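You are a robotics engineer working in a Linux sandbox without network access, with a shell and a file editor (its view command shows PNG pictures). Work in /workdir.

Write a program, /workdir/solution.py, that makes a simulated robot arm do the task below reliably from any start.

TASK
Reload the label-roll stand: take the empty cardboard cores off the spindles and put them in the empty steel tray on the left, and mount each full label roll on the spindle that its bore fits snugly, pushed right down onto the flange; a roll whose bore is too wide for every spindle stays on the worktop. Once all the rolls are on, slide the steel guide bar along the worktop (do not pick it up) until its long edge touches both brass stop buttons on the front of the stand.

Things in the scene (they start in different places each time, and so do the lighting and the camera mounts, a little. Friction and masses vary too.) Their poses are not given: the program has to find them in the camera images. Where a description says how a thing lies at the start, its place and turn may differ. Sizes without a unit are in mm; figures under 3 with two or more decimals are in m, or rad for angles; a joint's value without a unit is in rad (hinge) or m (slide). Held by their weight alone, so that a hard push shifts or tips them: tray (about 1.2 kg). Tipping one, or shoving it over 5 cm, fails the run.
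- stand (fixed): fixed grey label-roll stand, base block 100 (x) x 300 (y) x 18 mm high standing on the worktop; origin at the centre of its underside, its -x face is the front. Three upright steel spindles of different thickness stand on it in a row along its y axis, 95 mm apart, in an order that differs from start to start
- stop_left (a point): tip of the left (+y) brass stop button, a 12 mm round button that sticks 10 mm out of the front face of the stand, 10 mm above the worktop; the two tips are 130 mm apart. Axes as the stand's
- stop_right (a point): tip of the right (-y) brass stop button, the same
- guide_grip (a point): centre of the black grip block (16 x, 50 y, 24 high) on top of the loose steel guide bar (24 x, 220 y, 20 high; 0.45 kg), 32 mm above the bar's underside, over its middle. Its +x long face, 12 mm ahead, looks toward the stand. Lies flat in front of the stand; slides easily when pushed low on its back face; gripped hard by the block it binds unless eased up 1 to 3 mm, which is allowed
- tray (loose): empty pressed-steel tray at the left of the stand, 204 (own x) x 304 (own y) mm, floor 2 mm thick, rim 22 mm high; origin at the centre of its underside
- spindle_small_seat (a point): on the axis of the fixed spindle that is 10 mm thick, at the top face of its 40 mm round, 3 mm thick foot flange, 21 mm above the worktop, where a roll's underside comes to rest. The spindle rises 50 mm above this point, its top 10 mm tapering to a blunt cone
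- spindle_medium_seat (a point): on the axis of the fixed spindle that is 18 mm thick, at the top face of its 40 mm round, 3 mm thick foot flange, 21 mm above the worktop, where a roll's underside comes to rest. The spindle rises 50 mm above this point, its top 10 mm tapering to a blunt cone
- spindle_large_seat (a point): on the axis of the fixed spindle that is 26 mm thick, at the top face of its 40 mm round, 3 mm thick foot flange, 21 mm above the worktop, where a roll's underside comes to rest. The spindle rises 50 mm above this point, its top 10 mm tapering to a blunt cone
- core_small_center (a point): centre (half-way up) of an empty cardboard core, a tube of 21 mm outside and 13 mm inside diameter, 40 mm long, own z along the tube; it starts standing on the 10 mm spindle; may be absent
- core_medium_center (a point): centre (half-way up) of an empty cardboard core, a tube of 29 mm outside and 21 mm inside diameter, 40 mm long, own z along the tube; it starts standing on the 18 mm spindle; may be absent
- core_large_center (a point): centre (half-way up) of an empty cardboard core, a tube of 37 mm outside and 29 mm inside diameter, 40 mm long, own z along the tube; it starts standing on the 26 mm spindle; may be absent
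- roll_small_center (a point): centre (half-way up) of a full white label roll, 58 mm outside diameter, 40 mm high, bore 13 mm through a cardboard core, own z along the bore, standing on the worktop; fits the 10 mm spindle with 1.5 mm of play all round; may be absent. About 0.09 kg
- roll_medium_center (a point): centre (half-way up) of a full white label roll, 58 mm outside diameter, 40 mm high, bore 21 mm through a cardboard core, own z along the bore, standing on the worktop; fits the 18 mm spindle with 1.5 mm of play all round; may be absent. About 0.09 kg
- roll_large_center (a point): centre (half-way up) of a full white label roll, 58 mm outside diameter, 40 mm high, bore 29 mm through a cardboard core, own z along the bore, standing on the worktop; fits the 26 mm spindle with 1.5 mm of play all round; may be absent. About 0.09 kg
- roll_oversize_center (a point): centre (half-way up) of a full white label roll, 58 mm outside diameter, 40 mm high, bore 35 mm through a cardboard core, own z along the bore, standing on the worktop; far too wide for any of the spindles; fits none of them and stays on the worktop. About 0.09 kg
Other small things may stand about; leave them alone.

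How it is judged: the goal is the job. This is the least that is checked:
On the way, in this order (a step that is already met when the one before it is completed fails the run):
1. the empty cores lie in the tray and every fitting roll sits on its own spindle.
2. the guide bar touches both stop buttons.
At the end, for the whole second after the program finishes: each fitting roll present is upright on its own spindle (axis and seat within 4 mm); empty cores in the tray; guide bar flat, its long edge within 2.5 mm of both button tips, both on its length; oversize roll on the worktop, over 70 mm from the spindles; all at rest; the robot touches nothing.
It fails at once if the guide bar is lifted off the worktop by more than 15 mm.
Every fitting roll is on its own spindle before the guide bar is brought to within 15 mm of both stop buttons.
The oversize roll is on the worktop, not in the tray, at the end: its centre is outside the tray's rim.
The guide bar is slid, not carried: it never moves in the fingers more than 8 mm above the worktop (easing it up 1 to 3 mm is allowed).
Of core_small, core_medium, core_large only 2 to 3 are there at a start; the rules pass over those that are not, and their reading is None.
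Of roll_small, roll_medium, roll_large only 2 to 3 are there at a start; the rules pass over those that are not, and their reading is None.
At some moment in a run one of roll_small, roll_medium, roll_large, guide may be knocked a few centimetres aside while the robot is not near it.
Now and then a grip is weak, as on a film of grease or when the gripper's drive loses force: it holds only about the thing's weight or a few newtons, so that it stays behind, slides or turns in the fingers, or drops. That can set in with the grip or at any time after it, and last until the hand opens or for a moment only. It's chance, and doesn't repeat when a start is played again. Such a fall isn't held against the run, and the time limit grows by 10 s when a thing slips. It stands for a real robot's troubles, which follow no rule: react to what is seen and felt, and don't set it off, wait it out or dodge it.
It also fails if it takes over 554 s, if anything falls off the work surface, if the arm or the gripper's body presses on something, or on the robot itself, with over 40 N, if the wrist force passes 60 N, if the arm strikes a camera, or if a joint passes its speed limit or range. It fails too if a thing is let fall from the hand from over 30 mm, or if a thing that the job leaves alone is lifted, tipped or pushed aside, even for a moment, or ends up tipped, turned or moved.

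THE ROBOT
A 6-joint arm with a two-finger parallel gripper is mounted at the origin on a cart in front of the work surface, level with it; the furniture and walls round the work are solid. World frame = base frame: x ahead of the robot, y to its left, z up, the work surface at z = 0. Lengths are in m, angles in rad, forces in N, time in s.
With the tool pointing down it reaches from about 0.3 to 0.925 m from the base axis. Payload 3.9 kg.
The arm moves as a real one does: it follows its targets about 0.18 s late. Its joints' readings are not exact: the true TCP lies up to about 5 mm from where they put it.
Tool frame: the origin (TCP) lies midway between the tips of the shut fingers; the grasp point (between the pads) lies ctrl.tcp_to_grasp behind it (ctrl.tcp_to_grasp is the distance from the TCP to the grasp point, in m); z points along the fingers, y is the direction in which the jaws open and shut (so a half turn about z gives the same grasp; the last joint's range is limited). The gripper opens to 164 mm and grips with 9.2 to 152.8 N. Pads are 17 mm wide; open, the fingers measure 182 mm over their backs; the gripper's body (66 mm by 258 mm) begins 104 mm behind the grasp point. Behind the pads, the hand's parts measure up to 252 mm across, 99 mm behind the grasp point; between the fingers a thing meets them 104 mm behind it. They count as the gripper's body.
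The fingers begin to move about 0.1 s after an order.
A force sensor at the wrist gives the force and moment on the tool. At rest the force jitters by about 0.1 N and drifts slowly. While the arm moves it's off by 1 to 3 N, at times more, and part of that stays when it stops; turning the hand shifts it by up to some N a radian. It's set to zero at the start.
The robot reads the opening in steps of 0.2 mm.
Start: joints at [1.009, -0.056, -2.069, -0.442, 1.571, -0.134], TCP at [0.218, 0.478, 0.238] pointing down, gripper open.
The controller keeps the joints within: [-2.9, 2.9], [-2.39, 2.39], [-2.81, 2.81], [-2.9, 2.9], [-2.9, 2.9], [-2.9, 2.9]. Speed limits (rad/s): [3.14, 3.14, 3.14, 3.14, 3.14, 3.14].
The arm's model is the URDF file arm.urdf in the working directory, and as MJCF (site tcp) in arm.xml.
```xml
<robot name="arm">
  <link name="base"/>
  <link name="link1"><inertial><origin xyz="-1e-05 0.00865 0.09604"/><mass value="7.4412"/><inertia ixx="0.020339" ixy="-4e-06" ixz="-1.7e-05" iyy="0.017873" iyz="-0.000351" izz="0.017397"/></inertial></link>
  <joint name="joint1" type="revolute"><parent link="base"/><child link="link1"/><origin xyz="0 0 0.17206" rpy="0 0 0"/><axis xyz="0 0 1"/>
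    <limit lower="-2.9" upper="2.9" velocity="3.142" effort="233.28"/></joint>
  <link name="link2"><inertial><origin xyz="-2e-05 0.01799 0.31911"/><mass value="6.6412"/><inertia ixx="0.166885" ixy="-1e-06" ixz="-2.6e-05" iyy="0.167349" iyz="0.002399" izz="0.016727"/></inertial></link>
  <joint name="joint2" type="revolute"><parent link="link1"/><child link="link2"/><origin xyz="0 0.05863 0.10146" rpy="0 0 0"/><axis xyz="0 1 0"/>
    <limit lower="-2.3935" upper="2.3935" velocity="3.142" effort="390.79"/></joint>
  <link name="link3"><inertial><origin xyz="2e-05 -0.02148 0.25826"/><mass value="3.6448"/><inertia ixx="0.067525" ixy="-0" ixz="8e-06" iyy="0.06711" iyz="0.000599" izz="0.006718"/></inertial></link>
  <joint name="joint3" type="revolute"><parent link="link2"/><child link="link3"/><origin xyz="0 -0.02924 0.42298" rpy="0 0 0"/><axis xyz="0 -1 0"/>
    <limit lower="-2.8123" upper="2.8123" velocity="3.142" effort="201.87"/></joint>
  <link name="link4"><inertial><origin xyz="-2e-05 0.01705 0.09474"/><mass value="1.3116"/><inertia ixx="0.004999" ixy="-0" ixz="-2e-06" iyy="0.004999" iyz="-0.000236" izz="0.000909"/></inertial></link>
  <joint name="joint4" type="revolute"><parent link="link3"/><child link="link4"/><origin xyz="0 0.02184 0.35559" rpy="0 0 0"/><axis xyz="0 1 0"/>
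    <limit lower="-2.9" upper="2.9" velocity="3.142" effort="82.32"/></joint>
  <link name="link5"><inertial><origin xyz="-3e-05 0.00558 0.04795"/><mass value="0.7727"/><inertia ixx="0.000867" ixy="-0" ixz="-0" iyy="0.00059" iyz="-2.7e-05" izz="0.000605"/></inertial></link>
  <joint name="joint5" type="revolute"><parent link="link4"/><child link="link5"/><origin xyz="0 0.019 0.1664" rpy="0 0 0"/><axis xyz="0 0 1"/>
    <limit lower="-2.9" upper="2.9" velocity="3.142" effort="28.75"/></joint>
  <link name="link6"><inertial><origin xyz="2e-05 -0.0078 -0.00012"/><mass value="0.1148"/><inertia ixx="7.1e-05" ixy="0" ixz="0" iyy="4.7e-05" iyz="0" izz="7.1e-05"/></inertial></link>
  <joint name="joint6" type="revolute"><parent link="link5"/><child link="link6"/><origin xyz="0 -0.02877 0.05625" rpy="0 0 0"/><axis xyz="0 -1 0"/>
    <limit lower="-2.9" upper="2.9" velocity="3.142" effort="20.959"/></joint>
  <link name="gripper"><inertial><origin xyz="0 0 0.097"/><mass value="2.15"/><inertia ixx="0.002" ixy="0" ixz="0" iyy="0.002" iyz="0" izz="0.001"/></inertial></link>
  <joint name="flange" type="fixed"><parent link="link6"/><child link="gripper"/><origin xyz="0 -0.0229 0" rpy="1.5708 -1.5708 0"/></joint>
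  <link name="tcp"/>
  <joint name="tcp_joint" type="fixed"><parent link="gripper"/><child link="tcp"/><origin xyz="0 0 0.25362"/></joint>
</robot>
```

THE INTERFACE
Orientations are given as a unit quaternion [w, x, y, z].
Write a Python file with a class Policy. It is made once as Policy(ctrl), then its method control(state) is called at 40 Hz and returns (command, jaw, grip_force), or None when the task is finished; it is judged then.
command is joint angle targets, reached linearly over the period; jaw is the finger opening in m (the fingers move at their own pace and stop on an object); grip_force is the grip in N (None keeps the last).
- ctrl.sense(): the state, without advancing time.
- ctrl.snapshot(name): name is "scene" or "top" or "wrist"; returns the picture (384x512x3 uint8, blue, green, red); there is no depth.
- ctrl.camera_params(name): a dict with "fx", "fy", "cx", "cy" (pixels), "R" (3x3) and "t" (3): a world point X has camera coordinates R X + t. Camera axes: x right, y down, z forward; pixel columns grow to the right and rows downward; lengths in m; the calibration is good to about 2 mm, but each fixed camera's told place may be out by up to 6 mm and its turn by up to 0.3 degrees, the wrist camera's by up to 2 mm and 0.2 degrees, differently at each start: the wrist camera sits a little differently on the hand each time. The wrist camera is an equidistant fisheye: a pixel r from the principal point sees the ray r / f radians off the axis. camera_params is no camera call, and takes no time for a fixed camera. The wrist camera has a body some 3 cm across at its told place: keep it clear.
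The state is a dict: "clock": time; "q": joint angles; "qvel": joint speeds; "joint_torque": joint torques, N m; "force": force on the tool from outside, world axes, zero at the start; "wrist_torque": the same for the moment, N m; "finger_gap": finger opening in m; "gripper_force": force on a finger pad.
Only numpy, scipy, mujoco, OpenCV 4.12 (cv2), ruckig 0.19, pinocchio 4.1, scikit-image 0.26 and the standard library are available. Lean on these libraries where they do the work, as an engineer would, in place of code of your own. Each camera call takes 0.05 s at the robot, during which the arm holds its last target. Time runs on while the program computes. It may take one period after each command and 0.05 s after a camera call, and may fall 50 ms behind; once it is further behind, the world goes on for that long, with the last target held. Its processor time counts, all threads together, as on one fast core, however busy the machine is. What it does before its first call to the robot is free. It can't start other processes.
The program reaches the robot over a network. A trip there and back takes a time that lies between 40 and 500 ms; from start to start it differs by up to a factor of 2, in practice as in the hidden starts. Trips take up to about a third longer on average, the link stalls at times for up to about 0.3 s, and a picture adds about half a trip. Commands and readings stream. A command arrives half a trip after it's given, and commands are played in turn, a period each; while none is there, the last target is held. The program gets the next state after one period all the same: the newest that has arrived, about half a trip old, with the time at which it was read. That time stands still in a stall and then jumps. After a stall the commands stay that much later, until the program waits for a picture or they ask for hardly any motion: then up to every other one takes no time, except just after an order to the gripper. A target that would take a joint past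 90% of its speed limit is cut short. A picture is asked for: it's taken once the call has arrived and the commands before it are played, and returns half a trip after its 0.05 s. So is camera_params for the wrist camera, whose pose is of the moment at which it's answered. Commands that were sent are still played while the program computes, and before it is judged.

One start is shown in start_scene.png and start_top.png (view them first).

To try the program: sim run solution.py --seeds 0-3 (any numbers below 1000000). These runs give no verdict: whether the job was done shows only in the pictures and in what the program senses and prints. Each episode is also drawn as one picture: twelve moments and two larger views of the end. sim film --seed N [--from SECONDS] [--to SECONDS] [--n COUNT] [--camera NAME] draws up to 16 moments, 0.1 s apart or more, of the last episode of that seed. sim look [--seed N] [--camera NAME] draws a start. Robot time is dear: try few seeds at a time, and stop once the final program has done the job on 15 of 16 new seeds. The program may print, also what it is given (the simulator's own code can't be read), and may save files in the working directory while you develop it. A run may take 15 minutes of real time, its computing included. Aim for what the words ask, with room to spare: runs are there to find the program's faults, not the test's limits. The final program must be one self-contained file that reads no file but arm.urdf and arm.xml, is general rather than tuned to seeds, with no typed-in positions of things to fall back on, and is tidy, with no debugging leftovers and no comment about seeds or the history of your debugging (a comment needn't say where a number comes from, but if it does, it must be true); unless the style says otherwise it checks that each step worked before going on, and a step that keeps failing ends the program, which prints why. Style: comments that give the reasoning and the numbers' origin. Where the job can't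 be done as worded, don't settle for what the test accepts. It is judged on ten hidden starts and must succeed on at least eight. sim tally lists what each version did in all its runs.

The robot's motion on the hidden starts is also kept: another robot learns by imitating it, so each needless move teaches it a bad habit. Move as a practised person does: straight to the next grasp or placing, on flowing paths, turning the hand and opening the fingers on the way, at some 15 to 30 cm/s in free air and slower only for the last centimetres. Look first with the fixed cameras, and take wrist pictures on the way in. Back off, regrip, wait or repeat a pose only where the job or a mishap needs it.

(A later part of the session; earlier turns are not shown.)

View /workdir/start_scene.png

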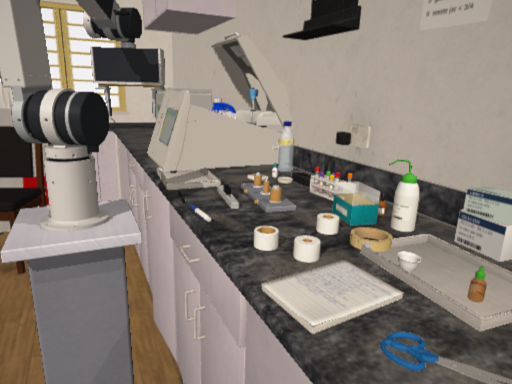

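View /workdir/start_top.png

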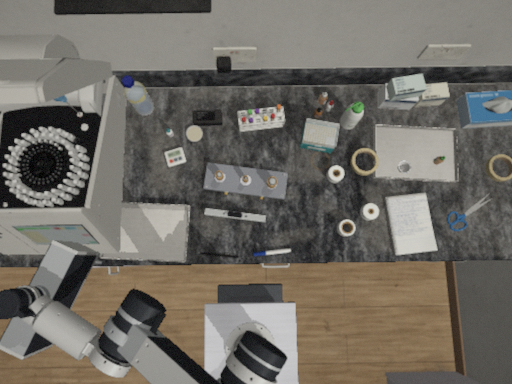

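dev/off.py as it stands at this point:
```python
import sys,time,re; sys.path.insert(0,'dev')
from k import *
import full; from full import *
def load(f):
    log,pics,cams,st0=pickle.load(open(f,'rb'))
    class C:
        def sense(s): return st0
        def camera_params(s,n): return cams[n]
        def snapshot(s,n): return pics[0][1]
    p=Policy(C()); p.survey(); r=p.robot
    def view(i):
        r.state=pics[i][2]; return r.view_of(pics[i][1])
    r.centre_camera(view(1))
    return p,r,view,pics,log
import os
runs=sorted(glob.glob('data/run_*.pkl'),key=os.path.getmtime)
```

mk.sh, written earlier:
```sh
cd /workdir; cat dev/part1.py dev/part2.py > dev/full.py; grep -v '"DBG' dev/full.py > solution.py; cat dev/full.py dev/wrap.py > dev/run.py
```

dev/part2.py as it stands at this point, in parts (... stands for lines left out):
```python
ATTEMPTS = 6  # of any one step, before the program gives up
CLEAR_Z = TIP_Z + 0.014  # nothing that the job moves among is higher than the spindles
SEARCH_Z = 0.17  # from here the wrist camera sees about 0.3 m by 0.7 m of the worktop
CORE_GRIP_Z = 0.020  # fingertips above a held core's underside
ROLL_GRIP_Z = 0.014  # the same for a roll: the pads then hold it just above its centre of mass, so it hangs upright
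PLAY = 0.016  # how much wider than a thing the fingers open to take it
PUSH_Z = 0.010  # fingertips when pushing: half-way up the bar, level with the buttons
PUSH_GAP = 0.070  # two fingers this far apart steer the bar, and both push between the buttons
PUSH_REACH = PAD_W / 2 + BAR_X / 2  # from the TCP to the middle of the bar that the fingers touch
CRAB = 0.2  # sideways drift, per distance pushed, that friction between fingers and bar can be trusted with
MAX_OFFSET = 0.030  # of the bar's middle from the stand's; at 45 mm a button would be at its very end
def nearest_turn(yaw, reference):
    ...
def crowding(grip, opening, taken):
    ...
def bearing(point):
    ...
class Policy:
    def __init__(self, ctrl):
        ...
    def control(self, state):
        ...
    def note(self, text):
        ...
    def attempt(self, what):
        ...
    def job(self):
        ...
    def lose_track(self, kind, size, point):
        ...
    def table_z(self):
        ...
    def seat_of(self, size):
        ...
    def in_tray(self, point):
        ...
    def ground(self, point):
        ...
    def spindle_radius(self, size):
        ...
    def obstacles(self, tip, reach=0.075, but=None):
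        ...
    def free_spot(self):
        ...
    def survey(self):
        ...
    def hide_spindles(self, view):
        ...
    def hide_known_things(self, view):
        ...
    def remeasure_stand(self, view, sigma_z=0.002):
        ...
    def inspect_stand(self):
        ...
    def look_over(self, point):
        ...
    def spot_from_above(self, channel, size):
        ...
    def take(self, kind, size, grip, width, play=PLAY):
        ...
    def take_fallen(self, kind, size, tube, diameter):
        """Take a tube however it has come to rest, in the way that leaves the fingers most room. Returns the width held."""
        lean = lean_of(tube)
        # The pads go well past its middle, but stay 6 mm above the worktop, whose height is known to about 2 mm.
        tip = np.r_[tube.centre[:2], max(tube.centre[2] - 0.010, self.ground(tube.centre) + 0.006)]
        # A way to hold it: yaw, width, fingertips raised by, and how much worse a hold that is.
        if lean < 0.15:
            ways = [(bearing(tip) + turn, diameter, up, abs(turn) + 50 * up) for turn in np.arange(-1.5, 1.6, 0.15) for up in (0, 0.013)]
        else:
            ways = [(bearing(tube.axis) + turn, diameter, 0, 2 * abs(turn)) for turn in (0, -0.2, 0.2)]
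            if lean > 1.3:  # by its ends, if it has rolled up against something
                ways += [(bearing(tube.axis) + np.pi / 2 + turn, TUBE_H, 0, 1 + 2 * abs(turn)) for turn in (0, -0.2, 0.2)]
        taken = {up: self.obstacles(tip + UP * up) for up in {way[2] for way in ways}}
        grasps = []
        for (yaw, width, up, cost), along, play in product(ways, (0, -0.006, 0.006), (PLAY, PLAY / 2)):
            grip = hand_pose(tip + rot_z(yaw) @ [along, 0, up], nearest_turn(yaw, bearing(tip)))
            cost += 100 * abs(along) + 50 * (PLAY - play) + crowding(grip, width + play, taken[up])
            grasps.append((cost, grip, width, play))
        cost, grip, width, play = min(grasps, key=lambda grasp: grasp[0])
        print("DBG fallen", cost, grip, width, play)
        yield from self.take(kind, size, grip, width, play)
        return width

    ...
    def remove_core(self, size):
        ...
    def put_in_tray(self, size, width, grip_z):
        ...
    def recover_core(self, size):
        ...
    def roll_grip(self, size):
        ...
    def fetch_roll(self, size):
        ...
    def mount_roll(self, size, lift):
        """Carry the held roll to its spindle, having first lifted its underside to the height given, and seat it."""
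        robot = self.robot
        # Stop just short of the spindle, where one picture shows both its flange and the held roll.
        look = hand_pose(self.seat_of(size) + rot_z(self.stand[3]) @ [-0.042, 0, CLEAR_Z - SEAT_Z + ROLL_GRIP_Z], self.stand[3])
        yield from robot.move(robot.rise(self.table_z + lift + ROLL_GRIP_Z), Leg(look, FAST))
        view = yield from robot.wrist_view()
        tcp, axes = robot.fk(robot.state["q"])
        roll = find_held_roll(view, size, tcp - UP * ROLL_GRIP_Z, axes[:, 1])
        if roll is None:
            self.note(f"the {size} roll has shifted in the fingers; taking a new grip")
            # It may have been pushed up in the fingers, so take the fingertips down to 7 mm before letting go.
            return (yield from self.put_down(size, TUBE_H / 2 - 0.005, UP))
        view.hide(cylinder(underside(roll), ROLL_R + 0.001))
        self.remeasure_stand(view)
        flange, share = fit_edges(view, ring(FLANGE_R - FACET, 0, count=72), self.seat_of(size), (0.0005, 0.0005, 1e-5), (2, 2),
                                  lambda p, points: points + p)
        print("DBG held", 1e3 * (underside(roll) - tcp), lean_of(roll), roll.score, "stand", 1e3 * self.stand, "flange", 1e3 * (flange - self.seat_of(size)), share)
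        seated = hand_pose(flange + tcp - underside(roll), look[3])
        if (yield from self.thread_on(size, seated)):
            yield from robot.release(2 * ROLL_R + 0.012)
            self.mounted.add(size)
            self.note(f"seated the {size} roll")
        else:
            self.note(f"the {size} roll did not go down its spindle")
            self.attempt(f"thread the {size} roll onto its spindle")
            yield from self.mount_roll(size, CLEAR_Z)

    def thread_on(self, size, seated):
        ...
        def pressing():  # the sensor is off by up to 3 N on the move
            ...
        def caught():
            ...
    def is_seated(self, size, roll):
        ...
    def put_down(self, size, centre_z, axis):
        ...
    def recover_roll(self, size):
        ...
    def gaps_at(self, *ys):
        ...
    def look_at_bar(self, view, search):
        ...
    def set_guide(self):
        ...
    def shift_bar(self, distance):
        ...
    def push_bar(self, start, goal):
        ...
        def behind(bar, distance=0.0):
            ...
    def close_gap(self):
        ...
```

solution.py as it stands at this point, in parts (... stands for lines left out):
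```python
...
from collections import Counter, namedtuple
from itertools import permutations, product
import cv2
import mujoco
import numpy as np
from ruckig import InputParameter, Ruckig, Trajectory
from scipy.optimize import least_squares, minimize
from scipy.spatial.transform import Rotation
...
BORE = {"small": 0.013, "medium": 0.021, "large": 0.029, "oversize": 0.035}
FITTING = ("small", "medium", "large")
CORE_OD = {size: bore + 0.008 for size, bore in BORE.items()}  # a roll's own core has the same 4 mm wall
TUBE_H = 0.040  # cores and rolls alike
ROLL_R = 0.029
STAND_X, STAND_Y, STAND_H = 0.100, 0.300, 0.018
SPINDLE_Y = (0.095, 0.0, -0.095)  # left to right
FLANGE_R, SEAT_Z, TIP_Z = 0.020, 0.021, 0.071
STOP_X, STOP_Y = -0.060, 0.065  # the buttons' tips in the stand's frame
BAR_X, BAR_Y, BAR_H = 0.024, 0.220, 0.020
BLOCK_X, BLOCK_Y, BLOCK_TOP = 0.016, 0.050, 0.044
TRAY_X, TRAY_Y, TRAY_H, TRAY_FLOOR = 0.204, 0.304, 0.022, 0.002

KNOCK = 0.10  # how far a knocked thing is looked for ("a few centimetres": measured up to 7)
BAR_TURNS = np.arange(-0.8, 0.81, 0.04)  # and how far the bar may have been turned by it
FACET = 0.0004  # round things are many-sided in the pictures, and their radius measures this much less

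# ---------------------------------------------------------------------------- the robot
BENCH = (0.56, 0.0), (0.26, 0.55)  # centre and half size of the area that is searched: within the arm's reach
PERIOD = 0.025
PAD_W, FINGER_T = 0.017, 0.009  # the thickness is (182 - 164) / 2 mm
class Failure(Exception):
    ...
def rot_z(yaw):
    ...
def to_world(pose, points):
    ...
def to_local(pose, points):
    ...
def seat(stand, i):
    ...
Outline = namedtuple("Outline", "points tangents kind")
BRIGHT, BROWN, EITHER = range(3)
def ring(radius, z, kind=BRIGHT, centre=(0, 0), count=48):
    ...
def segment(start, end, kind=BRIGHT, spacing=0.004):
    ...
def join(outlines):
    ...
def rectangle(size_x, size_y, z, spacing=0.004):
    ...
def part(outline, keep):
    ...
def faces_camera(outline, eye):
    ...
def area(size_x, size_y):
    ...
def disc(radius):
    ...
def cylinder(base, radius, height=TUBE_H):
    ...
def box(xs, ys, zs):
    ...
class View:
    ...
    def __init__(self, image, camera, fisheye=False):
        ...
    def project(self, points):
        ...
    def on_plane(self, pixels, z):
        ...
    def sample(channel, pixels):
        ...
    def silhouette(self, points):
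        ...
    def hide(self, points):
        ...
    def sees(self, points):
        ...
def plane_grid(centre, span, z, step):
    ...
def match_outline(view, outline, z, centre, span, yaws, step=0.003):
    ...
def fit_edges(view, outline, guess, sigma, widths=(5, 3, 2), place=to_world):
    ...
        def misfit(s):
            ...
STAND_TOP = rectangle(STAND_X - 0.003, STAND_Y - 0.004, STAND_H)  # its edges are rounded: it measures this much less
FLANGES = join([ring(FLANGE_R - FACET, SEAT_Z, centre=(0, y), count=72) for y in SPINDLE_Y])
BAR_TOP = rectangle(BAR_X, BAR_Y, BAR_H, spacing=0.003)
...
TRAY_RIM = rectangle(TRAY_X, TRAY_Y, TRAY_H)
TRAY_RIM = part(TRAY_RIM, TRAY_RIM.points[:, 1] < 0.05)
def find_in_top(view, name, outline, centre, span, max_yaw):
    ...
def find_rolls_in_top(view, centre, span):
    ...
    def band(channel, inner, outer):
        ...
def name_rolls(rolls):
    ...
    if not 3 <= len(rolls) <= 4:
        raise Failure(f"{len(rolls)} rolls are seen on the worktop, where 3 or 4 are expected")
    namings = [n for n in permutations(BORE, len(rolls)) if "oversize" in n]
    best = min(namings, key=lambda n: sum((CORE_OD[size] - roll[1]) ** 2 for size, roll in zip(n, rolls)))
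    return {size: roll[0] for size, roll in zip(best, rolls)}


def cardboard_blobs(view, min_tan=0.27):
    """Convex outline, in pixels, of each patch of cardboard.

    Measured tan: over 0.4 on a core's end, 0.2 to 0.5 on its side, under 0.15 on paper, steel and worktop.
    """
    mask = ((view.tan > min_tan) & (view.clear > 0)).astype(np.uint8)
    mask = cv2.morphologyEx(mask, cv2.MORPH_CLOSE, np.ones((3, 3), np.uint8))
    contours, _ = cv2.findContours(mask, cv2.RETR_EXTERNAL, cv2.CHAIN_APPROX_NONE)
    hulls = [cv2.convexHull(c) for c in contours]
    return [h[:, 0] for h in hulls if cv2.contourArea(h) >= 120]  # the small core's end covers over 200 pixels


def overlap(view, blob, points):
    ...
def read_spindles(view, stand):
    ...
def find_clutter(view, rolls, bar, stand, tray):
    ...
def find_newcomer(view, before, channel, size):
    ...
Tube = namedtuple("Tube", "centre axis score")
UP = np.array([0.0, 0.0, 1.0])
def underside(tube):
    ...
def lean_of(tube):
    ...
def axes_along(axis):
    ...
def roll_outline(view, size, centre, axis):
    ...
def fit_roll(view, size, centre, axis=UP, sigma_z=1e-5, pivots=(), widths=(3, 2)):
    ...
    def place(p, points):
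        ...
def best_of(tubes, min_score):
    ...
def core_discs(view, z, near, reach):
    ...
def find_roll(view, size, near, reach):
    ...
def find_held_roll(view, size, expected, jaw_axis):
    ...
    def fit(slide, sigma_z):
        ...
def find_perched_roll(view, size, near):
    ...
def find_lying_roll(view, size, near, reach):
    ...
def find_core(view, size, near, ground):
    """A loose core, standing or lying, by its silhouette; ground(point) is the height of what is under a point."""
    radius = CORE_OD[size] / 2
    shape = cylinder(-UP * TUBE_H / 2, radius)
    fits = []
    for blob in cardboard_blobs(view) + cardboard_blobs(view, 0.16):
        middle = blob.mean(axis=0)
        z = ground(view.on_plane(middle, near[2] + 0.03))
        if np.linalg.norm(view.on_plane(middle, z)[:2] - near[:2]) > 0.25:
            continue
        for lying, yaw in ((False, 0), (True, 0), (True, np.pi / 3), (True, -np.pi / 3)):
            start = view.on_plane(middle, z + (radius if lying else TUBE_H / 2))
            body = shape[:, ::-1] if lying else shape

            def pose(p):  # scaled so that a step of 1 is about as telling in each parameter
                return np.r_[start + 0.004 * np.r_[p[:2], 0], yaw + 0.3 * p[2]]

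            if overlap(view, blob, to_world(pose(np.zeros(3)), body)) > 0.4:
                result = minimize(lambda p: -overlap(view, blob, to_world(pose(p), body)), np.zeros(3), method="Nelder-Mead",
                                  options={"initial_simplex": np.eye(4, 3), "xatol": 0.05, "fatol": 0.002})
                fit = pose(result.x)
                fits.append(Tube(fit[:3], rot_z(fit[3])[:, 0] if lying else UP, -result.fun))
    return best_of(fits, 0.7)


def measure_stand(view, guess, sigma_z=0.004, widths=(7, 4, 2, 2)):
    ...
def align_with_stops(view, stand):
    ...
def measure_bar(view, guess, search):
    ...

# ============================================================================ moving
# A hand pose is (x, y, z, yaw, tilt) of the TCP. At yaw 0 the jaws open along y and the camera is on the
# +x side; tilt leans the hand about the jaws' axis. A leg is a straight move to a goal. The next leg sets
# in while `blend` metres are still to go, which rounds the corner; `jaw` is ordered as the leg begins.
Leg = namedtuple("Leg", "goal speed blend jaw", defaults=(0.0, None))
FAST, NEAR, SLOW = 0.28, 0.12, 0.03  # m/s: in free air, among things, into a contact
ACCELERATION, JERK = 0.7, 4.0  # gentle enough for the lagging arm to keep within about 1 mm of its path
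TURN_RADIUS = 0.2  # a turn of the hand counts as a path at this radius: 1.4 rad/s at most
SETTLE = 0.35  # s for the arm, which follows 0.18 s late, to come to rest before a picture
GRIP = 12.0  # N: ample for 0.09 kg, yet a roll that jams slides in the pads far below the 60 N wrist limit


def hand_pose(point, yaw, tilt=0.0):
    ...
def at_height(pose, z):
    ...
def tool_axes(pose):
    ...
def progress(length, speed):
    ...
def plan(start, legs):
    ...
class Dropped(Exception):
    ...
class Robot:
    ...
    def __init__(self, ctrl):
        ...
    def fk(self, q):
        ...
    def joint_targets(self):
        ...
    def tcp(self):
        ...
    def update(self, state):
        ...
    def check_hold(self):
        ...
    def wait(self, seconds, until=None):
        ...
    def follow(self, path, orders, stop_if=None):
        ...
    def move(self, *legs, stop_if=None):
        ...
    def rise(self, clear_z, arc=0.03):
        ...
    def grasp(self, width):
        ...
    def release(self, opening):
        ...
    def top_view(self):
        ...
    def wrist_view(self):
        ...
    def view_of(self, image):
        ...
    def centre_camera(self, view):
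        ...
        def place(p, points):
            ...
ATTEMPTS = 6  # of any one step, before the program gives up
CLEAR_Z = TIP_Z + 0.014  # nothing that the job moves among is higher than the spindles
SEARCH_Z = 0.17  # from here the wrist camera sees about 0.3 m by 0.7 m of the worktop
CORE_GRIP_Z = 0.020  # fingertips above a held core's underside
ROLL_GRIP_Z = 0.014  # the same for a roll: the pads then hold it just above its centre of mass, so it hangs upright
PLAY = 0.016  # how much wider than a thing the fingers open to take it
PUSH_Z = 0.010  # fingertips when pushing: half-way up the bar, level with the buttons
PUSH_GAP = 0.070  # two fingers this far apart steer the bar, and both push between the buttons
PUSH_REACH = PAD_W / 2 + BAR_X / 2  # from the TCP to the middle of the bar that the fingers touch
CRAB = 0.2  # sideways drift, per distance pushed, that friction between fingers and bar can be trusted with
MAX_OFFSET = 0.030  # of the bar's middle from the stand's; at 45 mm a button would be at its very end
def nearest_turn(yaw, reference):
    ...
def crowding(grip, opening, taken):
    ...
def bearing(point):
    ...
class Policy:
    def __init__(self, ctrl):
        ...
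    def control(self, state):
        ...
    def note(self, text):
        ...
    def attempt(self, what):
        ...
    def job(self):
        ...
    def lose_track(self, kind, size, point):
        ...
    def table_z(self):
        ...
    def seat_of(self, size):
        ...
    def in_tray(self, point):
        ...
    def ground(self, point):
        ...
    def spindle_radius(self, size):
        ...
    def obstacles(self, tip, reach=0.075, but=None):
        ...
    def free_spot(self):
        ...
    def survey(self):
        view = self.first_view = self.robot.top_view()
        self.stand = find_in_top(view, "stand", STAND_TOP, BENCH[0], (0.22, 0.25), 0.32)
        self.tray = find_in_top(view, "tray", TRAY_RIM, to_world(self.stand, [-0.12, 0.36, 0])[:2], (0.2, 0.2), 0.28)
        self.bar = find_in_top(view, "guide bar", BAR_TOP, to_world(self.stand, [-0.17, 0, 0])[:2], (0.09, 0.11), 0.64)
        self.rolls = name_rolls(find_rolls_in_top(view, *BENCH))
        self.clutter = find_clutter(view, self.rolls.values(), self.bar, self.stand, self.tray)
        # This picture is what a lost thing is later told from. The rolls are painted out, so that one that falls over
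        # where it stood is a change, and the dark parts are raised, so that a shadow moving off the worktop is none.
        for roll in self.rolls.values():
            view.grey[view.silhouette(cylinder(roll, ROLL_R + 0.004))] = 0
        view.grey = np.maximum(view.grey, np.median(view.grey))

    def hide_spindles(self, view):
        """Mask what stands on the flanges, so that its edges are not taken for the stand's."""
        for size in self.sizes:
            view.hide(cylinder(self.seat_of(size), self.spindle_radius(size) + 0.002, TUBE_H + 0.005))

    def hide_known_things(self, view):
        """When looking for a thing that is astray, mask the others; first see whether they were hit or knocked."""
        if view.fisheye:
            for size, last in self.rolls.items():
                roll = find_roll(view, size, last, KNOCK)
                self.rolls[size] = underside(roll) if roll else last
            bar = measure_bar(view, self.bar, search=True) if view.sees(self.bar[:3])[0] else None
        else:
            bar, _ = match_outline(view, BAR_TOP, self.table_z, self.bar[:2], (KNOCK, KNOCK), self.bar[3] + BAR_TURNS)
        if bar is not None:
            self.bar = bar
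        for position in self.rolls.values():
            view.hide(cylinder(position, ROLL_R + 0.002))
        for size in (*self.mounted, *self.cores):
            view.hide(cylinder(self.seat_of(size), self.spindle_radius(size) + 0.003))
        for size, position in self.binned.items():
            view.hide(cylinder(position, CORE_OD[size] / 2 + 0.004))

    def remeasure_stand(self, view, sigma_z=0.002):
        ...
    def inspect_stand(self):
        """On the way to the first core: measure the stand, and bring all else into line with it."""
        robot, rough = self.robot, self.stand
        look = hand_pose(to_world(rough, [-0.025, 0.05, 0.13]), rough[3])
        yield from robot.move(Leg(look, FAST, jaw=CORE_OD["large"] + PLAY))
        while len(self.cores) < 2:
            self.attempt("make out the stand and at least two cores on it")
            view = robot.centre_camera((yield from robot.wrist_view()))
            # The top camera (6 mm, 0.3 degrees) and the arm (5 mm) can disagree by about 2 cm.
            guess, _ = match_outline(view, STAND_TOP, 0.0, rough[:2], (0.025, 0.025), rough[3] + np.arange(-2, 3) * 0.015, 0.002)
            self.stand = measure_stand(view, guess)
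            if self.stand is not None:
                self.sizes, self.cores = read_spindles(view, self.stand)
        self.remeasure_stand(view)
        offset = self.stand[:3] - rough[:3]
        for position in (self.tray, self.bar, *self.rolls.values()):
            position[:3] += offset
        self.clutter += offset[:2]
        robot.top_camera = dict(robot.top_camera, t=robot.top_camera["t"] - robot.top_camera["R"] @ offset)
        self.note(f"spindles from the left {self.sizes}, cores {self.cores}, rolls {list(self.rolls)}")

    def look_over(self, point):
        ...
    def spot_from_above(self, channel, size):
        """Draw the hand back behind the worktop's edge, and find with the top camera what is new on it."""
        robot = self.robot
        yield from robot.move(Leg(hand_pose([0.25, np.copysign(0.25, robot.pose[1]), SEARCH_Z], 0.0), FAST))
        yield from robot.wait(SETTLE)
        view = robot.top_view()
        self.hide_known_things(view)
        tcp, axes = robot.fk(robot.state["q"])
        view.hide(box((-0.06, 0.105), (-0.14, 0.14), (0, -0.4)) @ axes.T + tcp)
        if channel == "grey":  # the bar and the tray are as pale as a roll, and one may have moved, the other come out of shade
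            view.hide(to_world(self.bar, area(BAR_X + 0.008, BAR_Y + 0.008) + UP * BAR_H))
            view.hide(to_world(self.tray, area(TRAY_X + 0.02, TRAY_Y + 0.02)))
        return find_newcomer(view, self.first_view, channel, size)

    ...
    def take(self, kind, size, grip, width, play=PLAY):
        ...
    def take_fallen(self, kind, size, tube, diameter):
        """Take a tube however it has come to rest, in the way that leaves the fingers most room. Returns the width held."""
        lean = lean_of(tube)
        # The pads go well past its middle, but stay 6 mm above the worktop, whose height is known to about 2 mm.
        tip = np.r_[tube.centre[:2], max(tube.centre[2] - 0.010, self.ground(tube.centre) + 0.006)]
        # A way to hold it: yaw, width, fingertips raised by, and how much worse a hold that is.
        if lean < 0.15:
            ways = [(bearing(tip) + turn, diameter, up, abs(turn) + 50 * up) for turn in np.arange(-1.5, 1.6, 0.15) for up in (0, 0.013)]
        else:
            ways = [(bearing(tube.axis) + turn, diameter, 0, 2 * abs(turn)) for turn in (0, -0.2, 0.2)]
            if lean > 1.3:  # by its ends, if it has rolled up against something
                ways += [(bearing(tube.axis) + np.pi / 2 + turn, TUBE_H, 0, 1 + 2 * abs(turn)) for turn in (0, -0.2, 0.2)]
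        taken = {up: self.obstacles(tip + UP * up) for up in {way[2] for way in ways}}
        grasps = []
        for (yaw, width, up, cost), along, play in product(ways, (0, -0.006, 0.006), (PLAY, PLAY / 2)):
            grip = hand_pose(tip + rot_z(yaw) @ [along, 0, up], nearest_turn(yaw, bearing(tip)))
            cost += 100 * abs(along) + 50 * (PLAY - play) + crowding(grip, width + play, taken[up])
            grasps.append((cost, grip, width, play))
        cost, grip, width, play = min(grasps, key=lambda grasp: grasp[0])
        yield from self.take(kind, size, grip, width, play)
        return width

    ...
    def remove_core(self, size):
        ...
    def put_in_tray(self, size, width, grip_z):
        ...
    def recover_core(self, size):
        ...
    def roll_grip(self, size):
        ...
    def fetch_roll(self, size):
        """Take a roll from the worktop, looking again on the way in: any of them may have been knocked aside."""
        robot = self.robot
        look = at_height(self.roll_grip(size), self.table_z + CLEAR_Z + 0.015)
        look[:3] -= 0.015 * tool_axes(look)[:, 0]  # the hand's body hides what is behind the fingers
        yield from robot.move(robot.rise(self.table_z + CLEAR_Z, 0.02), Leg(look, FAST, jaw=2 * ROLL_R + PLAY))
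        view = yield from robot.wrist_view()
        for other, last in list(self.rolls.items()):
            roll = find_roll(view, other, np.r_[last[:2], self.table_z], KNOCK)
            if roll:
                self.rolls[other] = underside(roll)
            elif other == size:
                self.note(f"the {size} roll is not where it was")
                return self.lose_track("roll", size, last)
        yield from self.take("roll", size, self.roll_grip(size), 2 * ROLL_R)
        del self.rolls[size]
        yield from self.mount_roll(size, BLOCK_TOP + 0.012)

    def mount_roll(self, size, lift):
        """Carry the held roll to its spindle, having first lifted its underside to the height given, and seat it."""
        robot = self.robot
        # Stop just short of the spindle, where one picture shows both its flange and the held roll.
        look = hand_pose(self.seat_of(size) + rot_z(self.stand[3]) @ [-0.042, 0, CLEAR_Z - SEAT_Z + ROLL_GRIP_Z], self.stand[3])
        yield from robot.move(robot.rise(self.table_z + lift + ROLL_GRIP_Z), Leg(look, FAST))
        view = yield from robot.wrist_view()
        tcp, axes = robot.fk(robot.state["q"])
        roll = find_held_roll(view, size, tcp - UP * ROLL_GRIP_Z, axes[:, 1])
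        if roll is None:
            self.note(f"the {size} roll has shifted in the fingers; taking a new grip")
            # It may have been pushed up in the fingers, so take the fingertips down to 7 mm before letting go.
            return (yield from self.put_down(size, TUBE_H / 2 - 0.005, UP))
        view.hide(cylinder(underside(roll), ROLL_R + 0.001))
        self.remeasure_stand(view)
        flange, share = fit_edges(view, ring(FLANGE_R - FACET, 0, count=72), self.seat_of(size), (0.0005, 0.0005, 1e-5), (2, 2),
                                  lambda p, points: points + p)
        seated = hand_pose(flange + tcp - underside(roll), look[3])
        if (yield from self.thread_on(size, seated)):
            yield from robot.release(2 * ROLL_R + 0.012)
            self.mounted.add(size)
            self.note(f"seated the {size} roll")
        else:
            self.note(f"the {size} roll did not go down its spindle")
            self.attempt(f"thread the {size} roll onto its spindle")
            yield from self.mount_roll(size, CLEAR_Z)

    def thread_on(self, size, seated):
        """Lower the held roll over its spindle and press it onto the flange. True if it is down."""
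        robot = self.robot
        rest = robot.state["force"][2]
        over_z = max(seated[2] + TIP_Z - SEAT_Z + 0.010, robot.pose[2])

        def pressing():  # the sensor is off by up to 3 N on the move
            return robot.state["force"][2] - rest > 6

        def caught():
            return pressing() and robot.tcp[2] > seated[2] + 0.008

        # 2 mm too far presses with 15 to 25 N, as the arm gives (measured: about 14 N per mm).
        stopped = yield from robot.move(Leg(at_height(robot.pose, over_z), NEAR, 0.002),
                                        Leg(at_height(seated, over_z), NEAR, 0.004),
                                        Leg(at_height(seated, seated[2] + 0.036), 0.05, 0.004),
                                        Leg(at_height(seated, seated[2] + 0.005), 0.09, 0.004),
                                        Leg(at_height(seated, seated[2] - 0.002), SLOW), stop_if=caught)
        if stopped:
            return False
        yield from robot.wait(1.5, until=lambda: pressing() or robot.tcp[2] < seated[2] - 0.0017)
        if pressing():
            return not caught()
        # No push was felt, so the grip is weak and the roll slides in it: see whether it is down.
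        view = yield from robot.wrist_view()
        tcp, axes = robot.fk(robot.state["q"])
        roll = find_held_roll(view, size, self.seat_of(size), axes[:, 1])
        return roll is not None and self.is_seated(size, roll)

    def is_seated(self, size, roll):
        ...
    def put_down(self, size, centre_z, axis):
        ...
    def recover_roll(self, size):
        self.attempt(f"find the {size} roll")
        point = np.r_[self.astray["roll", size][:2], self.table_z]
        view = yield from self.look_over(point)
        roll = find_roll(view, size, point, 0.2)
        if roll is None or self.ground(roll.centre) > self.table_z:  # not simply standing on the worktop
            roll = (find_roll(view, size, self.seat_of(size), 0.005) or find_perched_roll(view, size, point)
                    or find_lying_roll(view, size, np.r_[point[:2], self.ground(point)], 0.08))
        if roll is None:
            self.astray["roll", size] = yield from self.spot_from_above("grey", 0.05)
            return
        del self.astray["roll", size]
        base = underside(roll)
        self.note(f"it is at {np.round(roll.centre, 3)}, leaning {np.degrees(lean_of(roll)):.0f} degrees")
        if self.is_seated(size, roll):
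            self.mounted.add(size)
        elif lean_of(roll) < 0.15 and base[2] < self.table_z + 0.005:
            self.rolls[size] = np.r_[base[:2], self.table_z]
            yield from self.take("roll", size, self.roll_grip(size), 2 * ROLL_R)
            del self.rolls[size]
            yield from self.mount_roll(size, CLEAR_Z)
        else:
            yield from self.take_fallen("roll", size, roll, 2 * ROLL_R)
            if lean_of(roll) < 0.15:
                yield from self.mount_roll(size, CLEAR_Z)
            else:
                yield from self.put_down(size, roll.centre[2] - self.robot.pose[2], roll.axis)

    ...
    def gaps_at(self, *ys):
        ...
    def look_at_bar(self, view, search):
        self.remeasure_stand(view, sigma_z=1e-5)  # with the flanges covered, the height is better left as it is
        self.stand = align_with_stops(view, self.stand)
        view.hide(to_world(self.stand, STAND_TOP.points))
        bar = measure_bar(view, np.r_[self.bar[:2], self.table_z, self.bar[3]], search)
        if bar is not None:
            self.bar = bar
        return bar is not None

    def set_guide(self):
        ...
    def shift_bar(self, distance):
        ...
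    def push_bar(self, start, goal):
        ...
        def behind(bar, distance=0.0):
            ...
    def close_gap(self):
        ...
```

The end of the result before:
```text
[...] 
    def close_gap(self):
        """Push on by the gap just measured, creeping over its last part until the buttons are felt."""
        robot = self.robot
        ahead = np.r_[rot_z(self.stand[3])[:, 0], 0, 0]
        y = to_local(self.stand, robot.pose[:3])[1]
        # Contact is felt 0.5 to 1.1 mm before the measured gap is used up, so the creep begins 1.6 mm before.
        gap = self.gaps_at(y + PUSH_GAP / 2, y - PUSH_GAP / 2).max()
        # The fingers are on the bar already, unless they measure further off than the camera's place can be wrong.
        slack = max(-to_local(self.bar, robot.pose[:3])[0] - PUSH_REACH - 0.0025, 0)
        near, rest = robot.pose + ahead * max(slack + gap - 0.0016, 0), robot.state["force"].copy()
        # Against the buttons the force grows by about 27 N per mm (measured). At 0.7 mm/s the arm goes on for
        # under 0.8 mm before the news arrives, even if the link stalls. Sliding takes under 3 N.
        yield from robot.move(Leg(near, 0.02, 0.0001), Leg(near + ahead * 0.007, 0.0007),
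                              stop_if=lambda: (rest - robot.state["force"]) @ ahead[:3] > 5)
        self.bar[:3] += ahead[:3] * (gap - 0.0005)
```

```bash
cd /workdir; cat > dev/t12.py <<'E'
from off import *
import io,contextlib
tops=pickle.load(open('data/tops.pkl','rb')); M=[]
for s in sorted(tops):
    class R:
        def top_view(_): return View(*tops[s])
    p=Policy.__new__(Policy); p.robot=R(); p.survey()
    x,y,_=to_local(p.stand,p.bar[:3]); tr=-.08-x; e=y+tr*np.tan((p.bar[3]-p.stand[3])/2); e-=np.clip(e,-.2*tr,.2*tr)
    g=np.r_[to_world(p.stand,[-.072,e,0]),p.stand[3]]
    M.append((min(np.linalg.norm(np.maximum(np.abs(to_local(p.bar+(g-p.bar)*t,r)[:2])-(.012,.11),0))-.029 for t in np.linspace(0,1,9) for r in p.rolls.values()),abs(e)))
M=np.array(M); print('least room to any roll',np.sort(M[:,0])[:8],'end offsets',np.sort(M[:,1])[-6:])
for f in runs:
    p,r,view,pics,log=load(f); v=view(1)
    with contextlib.redirect_stdout(io.StringIO()):
        g,_=match_outline(v,STAND_TOP,0.,p.stand[:2],(.025,.025),p.stand[3]+np.arange(-2,3)*.015,.002); st=measure_stand(v,g); sz,cs=read_spindles(v,st)
    ends=[np.median(v.sample(v.tan,v.project(ring(CORE_OD[c]/2-.002,.04).points+seat(st,sz.index(c)))[None])) for c in cs]
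    pap=[]
    for i in range(2,len(pics)):
        if pics[i][0]=='wrist' and .055<pics[i][2]['finger_gap']<.059:
            w=view(i); t=r.tcp; ax=r.fk(r.state['q'])[1]; pap+= [w.sample(w.tan,w.project(np.array([t+ax[:,0]*a+UP*b]))[None])[0,0] for a,b in((.024,.026),(.029,.005),(.0,.026))]; break
    print(np.round(ends,2),'paper top, side, bore',np.round(pap,2),'table99',np.percentile(v.tan[80:120,150:350],95).round(2))
E
python3 dev/t12.py
```

```text
least room to any roll [0.0308 0.0311 0.0432 0.0439 0.0471 0.0477 0.0487 0.0529] end offsets [0.022  0.0226 0.0229 0.023  0.0233 0.0239]
[0.53 0.5  0.5 ] paper top, side, bore [-0.04  0.03  0.43] table99 0.02
[0.46 0.54] paper top, side, bore [0.05 0.05 0.43] table99 0.04
[0.44 0.55 0.56] paper top, side, bore [0.03 0.03 0.47] table99 0.04
[0.5  0.5  0.46] paper top, side, bore [0.06 0.05 0.41] table99 0.03
[0.57 0.57 0.44] paper top, side, bore [0.08 0.06 0.45] table99 0.04
[0.54 0.56] paper top, side, bore [0.07 0.07 0.45] table99 0.04
[0.56 0.58 0.53] paper top, side, bore [-0.01  0.09  0.47] table99 0.03
[0.56 0.55 0.59] paper top, side, bore [0.05 0.02 0.43] table99 0.03
[0.45 0.43 0.43] paper top, side, bore [-0.03  0.02  0.25] table99 0.03
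[0.52 0.53] paper top, side, bore [0.04 0.08 0.48] table99 0.03
[0.49 0.49 0.51] paper top, side, bore [-0.    0.08  0.5 ] table99 0.03
[0.55 0.55 0.52] paper top, side, bore [0.09 0.08 0.49] table99 0.03
[0.41 0.36 0.46] paper top, side, bore [0.06 0.05 0.33] table99 0.02
[0.5  0.49] paper top, side, bore [0.05 0.05 0.47] table99 0.03
```

```bash
cd /workdir; python3 - <<'E'
def rep(a,b):
    global s
    assert a in s,a
    s=s.replace(a,b)
def between(a,b,new):
    global s
    i=s.index(a); j=s.index(b,i); s=s[:i]+new+s[j:]
s=open('dev/part1.py').read()
rep("min_tan=0.27","min_tan=0.23")
rep("Measured tan: over 0.4 on a core's end, 0.2 to 0.5 on its side, under 0.15 on paper, steel and worktop.","Measured tan: over 0.35 on a core's end, 0.2 to 0.5 on its side, under 0.1 on paper and worktop.")
rep("cardboard_blobs(view, 0.16):","cardboard_blobs(view, 0.15):  # the second is for a core with its side in shade")
rep("measured up to 7)","about 7 were measured)")
rep("keep within about 1 mm of its path","keep within about 2 mm of its path")
open('dev/part1.py','w').write(s)
s=open('dev/part2.py').read()
between("    def hide_known_things","        for position in self.rolls.values():\n            view.hide",'''    def update_rolls(self, view):
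        """Renew the places of the rolls in a wrist picture; returns the sizes of those that were seen."""
        seen = {size: find_roll(view, size, np.r_[last[:2], self.table_z], KNOCK) for size, last in self.rolls.items()}
        self.rolls.update({size: underside(roll) for size, roll in seen.items() if roll})
        return [size for size, roll in seen.items() if roll]

    def update_bar(self, view, search=True):
        """Renew the bar's pose from a wrist picture; True if it was seen."""
        bar = measure_bar(view, np.r_[self.bar[:2], self.table_z, self.bar[3]], search)
        if bar is not None:
            self.bar = bar
        return bar is not None

    def hide_known_things(self, view):
        """When looking for a thing that is astray, mask the others; first see whether they were hit or knocked."""
        if view.fisheye:
            self.update_rolls(view)
            if view.sees(self.bar[:3])[0]:
                self.update_bar(view)
        else:
            self.bar, _ = match_outline(view, BAR_TOP, self.table_z, self.bar[:2], (KNOCK, KNOCK), self.bar[3] + BAR_TURNS)
''')
between("        for other, last in list(self.rolls.items()):","    def mount_roll",'''        if size not in self.update_rolls(view):
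            self.note(f"the {size} roll is not where it was")
            return self.lose_track("roll", size, self.rolls[size])
        # A knock could have put the bar's end under a finger.
        if np.linalg.norm(self.rolls[size] - self.bar[:3]) < BAR_Y / 2 + KNOCK + 0.05 and view.sees(self.bar[:3])[0]:
            self.update_bar(view)
        yield from self.carry_roll(size, BLOCK_TOP + 0.012)

    def carry_roll(self, size, lift):
        yield from self.take("roll", size, self.roll_grip(size), 2 * ROLL_R)
        del self.rolls[size]
        yield from self.mount_roll(size, lift)

''')
rep('''            yield from self.take("roll", size, self.roll_grip(size), 2 * ROLL_R)
            del self.rolls[size]
            yield from self.mount_roll(size, CLEAR_Z)
''','''            yield from self.carry_roll(size, CLEAR_Z)
''')
rep('''        bar = measure_bar(view, np.r_[self.bar[:2], self.table_z, self.bar[3]], search)
        if bar is not None:
            self.bar = bar
        return bar is not None

    def set_guide''','''        return self.update_bar(view, search)

    def set_guide''')
rep('''        flange, share = fit_edges(view, ring(FLANGE_R - FACET, 0, count=72), self.seat_of(size), (0.0005, 0.0005, 1e-5), (2, 2),
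                                  lambda p, points: points + p)''','''        # The last fraction of a mm comes from this flange alone, which is right next to the roll in the picture.
        flange, _ = fit_edges(view, ring(FLANGE_R - FACET, 0, count=72), self.seat_of(size), (0.0005, 0.0005, 1e-5),
                              widths=(2, 2), place=lambda p, points: points + p)''')
rep("1e3 * (flange - self.seat_of(size)), share)","1e3 * (flange - self.seat_of(size)))")
rep("        # 2 mm too far presses with 15 to 25 N, as the arm gives (measured: about 14 N per mm).","        # Slowly over the spindle's 10 mm cone, then 2.5 mm past the seat. The arm gives about 1 mm per 14 N\n        # (measured), and at some 24 N the roll slides in the pads.")
rep("seated[2] - 0.002), SLOW)","seated[2] - 0.0025), SLOW)")
rep("seated[2] - 0.0017)","seated[2] - 0.0022)")
rep('''            ways = [(bearing(tip) + turn, diameter, up, abs(turn) + 50 * up) for turn in np.arange(-1.5, 1.6, 0.15) for up in (0, 0.013)]''','''            ways = [(bearing(tip) + turn, diameter, up, abs(turn) + 50 * up)
                    for turn in np.arange(-1.5, 1.6, 0.15) for up in (0, 0.016)]  # raised, they clear the tray's rim''')
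rep('''        if channel == "grey":  # the bar and the tray are as pale as a roll, and one may have moved, the other come out of shade
''','''        if channel == "grey":  # as pale as a roll: the bar, which may have moved, and the tray, now out of the arm's shade
''')
rep("        cost, grip, width, play = min(grasps","        _, grip, width, play = min(grasps")
rep('"DBG fallen", cost, grip','"DBG fallen", grip')
rep('''        look = hand_pose(self.seat_of(size) + rot_z(self.stand[3]) @ [-0.042, 0, CLEAR_Z - SEAT_Z + ROLL_GRIP_Z], self.stand[3])''','''        short = rot_z(self.stand[3]) @ [-0.042, 0, CLEAR_Z - SEAT_Z + ROLL_GRIP_Z]
        look = hand_pose(self.seat_of(size) + short, self.stand[3])''')
rep('''            guess, _ = match_outline(view, STAND_TOP, 0.0, rough[:2], (0.025, 0.025), rough[3] + np.arange(-2, 3) * 0.015, 0.002)''','''            yaws = rough[3] + np.arange(-2, 3) * 0.015
            guess, _ = match_outline(view, STAND_TOP, 0.0, rough[:2], (0.025, 0.025), yaws, 0.002)''')
rep('''        self.stand = find_in_top(view, "stand"''','''        # The stand is sought all over the middle of the bench, the tray to its left and the bar in front of it.
        self.stand = find_in_top(view, "stand"''')
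open('dev/part2.py','w').write(s)
E
sh dev/mk.sh; awk 'length>125{print FILENAME": "FNR": "$0}' solution.py; grep -c DBG solution.py; sim run solution.py --seeds 200-203 | grep -v -e "set the" -e seated -e printed
```

```text
solution.py: 335:     sizes = min(permutations(FITTING), key=lambda order: sum((w - CORE_OD[size]) ** 2 for w, size in zip(widths, order) if w))
solution.py: 458:     fits = [fit_roll(view, size, pose[:3] + UP * ROLL_R, rot_z(pose[3])[:, 0], pivots=[UP], widths=(8, 4, 2)) for pose in starts]
solution.py: 495:     tips = join([segment((STOP_X, y + 0.004, 0.0155), (STOP_X, y - 0.004, 0.0155), BROWN, 0.0007) for y in (STOP_Y, -STOP_Y)])
solution.py: 833:             (self.stand, STAND_X, STAND_Y, STAND_H), (self.bar, BAR_X, BAR_Y, BAR_H), (self.bar, BLOCK_X, BLOCK_Y, BLOCK_TOP),
0
seed 200: ran (71.7 s, 0.38 s of it while the program computed)
  peaks (forces smoothed over 0.04 s; joint_speed as a share of its limit): {'wrist_N': 25.04, 'joint_speed': 0.58}
      5.0 s  spindles from the left ['large', 'small', 'medium'], cores ['large', 'small', 'medium'], rolls ['large', 'medium', 'small', 'oversize']
     70.2 s  the guide bar touches both buttons; done
seed 201: ran (81.33 s, 0.45 s of it while the program computed)
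  peaks (forces smoothed over 0.04 s; joint_speed as a share of its limit): {'wrist_N': 21.85, 'joint_speed': 0.58}
      5.3 s  spindles from the left ['medium', 'large', 'small'], cores ['medium', 'large', 'small'], rolls ['small', 'medium', 'large', 'oversize']
     56.2 s  the small roll slipped from the fingers
     58.7 s  it is at [ 0.324 -0.366  0.016], leaning 0 degrees
     79.8 s  the guide bar touches both buttons; done
seed 202: ran (56.18 s, 0.43 s of it while the program computed)
  peaks (forces smoothed over 0.04 s; joint_speed as a share of its limit): {'wrist_N': 21.3, 'joint_speed': 0.57}
      5.6 s  spindles from the left ['large', 'small', 'medium'], cores ['large', 'small'], rolls ['oversize', 'large', 'medium']
     54.6 s  the guide bar touches both buttons; done
seed 203: ran (61.02 s, 0.44 s of it while the program computed)
  peaks (forces smoothed over 0.04 s; joint_speed as a share of its limit): {'wrist_N': 23.78, 'joint_speed': 0.54}
      5.1 s  spindles from the left ['small', 'large', 'medium'], cores ['small', 'medium'], rolls ['medium', 'small', 'oversize']
      8.3 s  the small core slipped from the fingers
     10.8 s  it is still on its spindle
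     59.5 s  the guide bar touches both buttons; done
seed 200 drawn, picture: /workdir/pics/film_26_200.png
seed 201 drawn, picture: /workdir/pics/film_26_201.png
seed 202 drawn, picture: /workdir/pics/film_26_202.png
seed 203 drawn, picture: /workdir/pics/film_26_203.png
4 run
```

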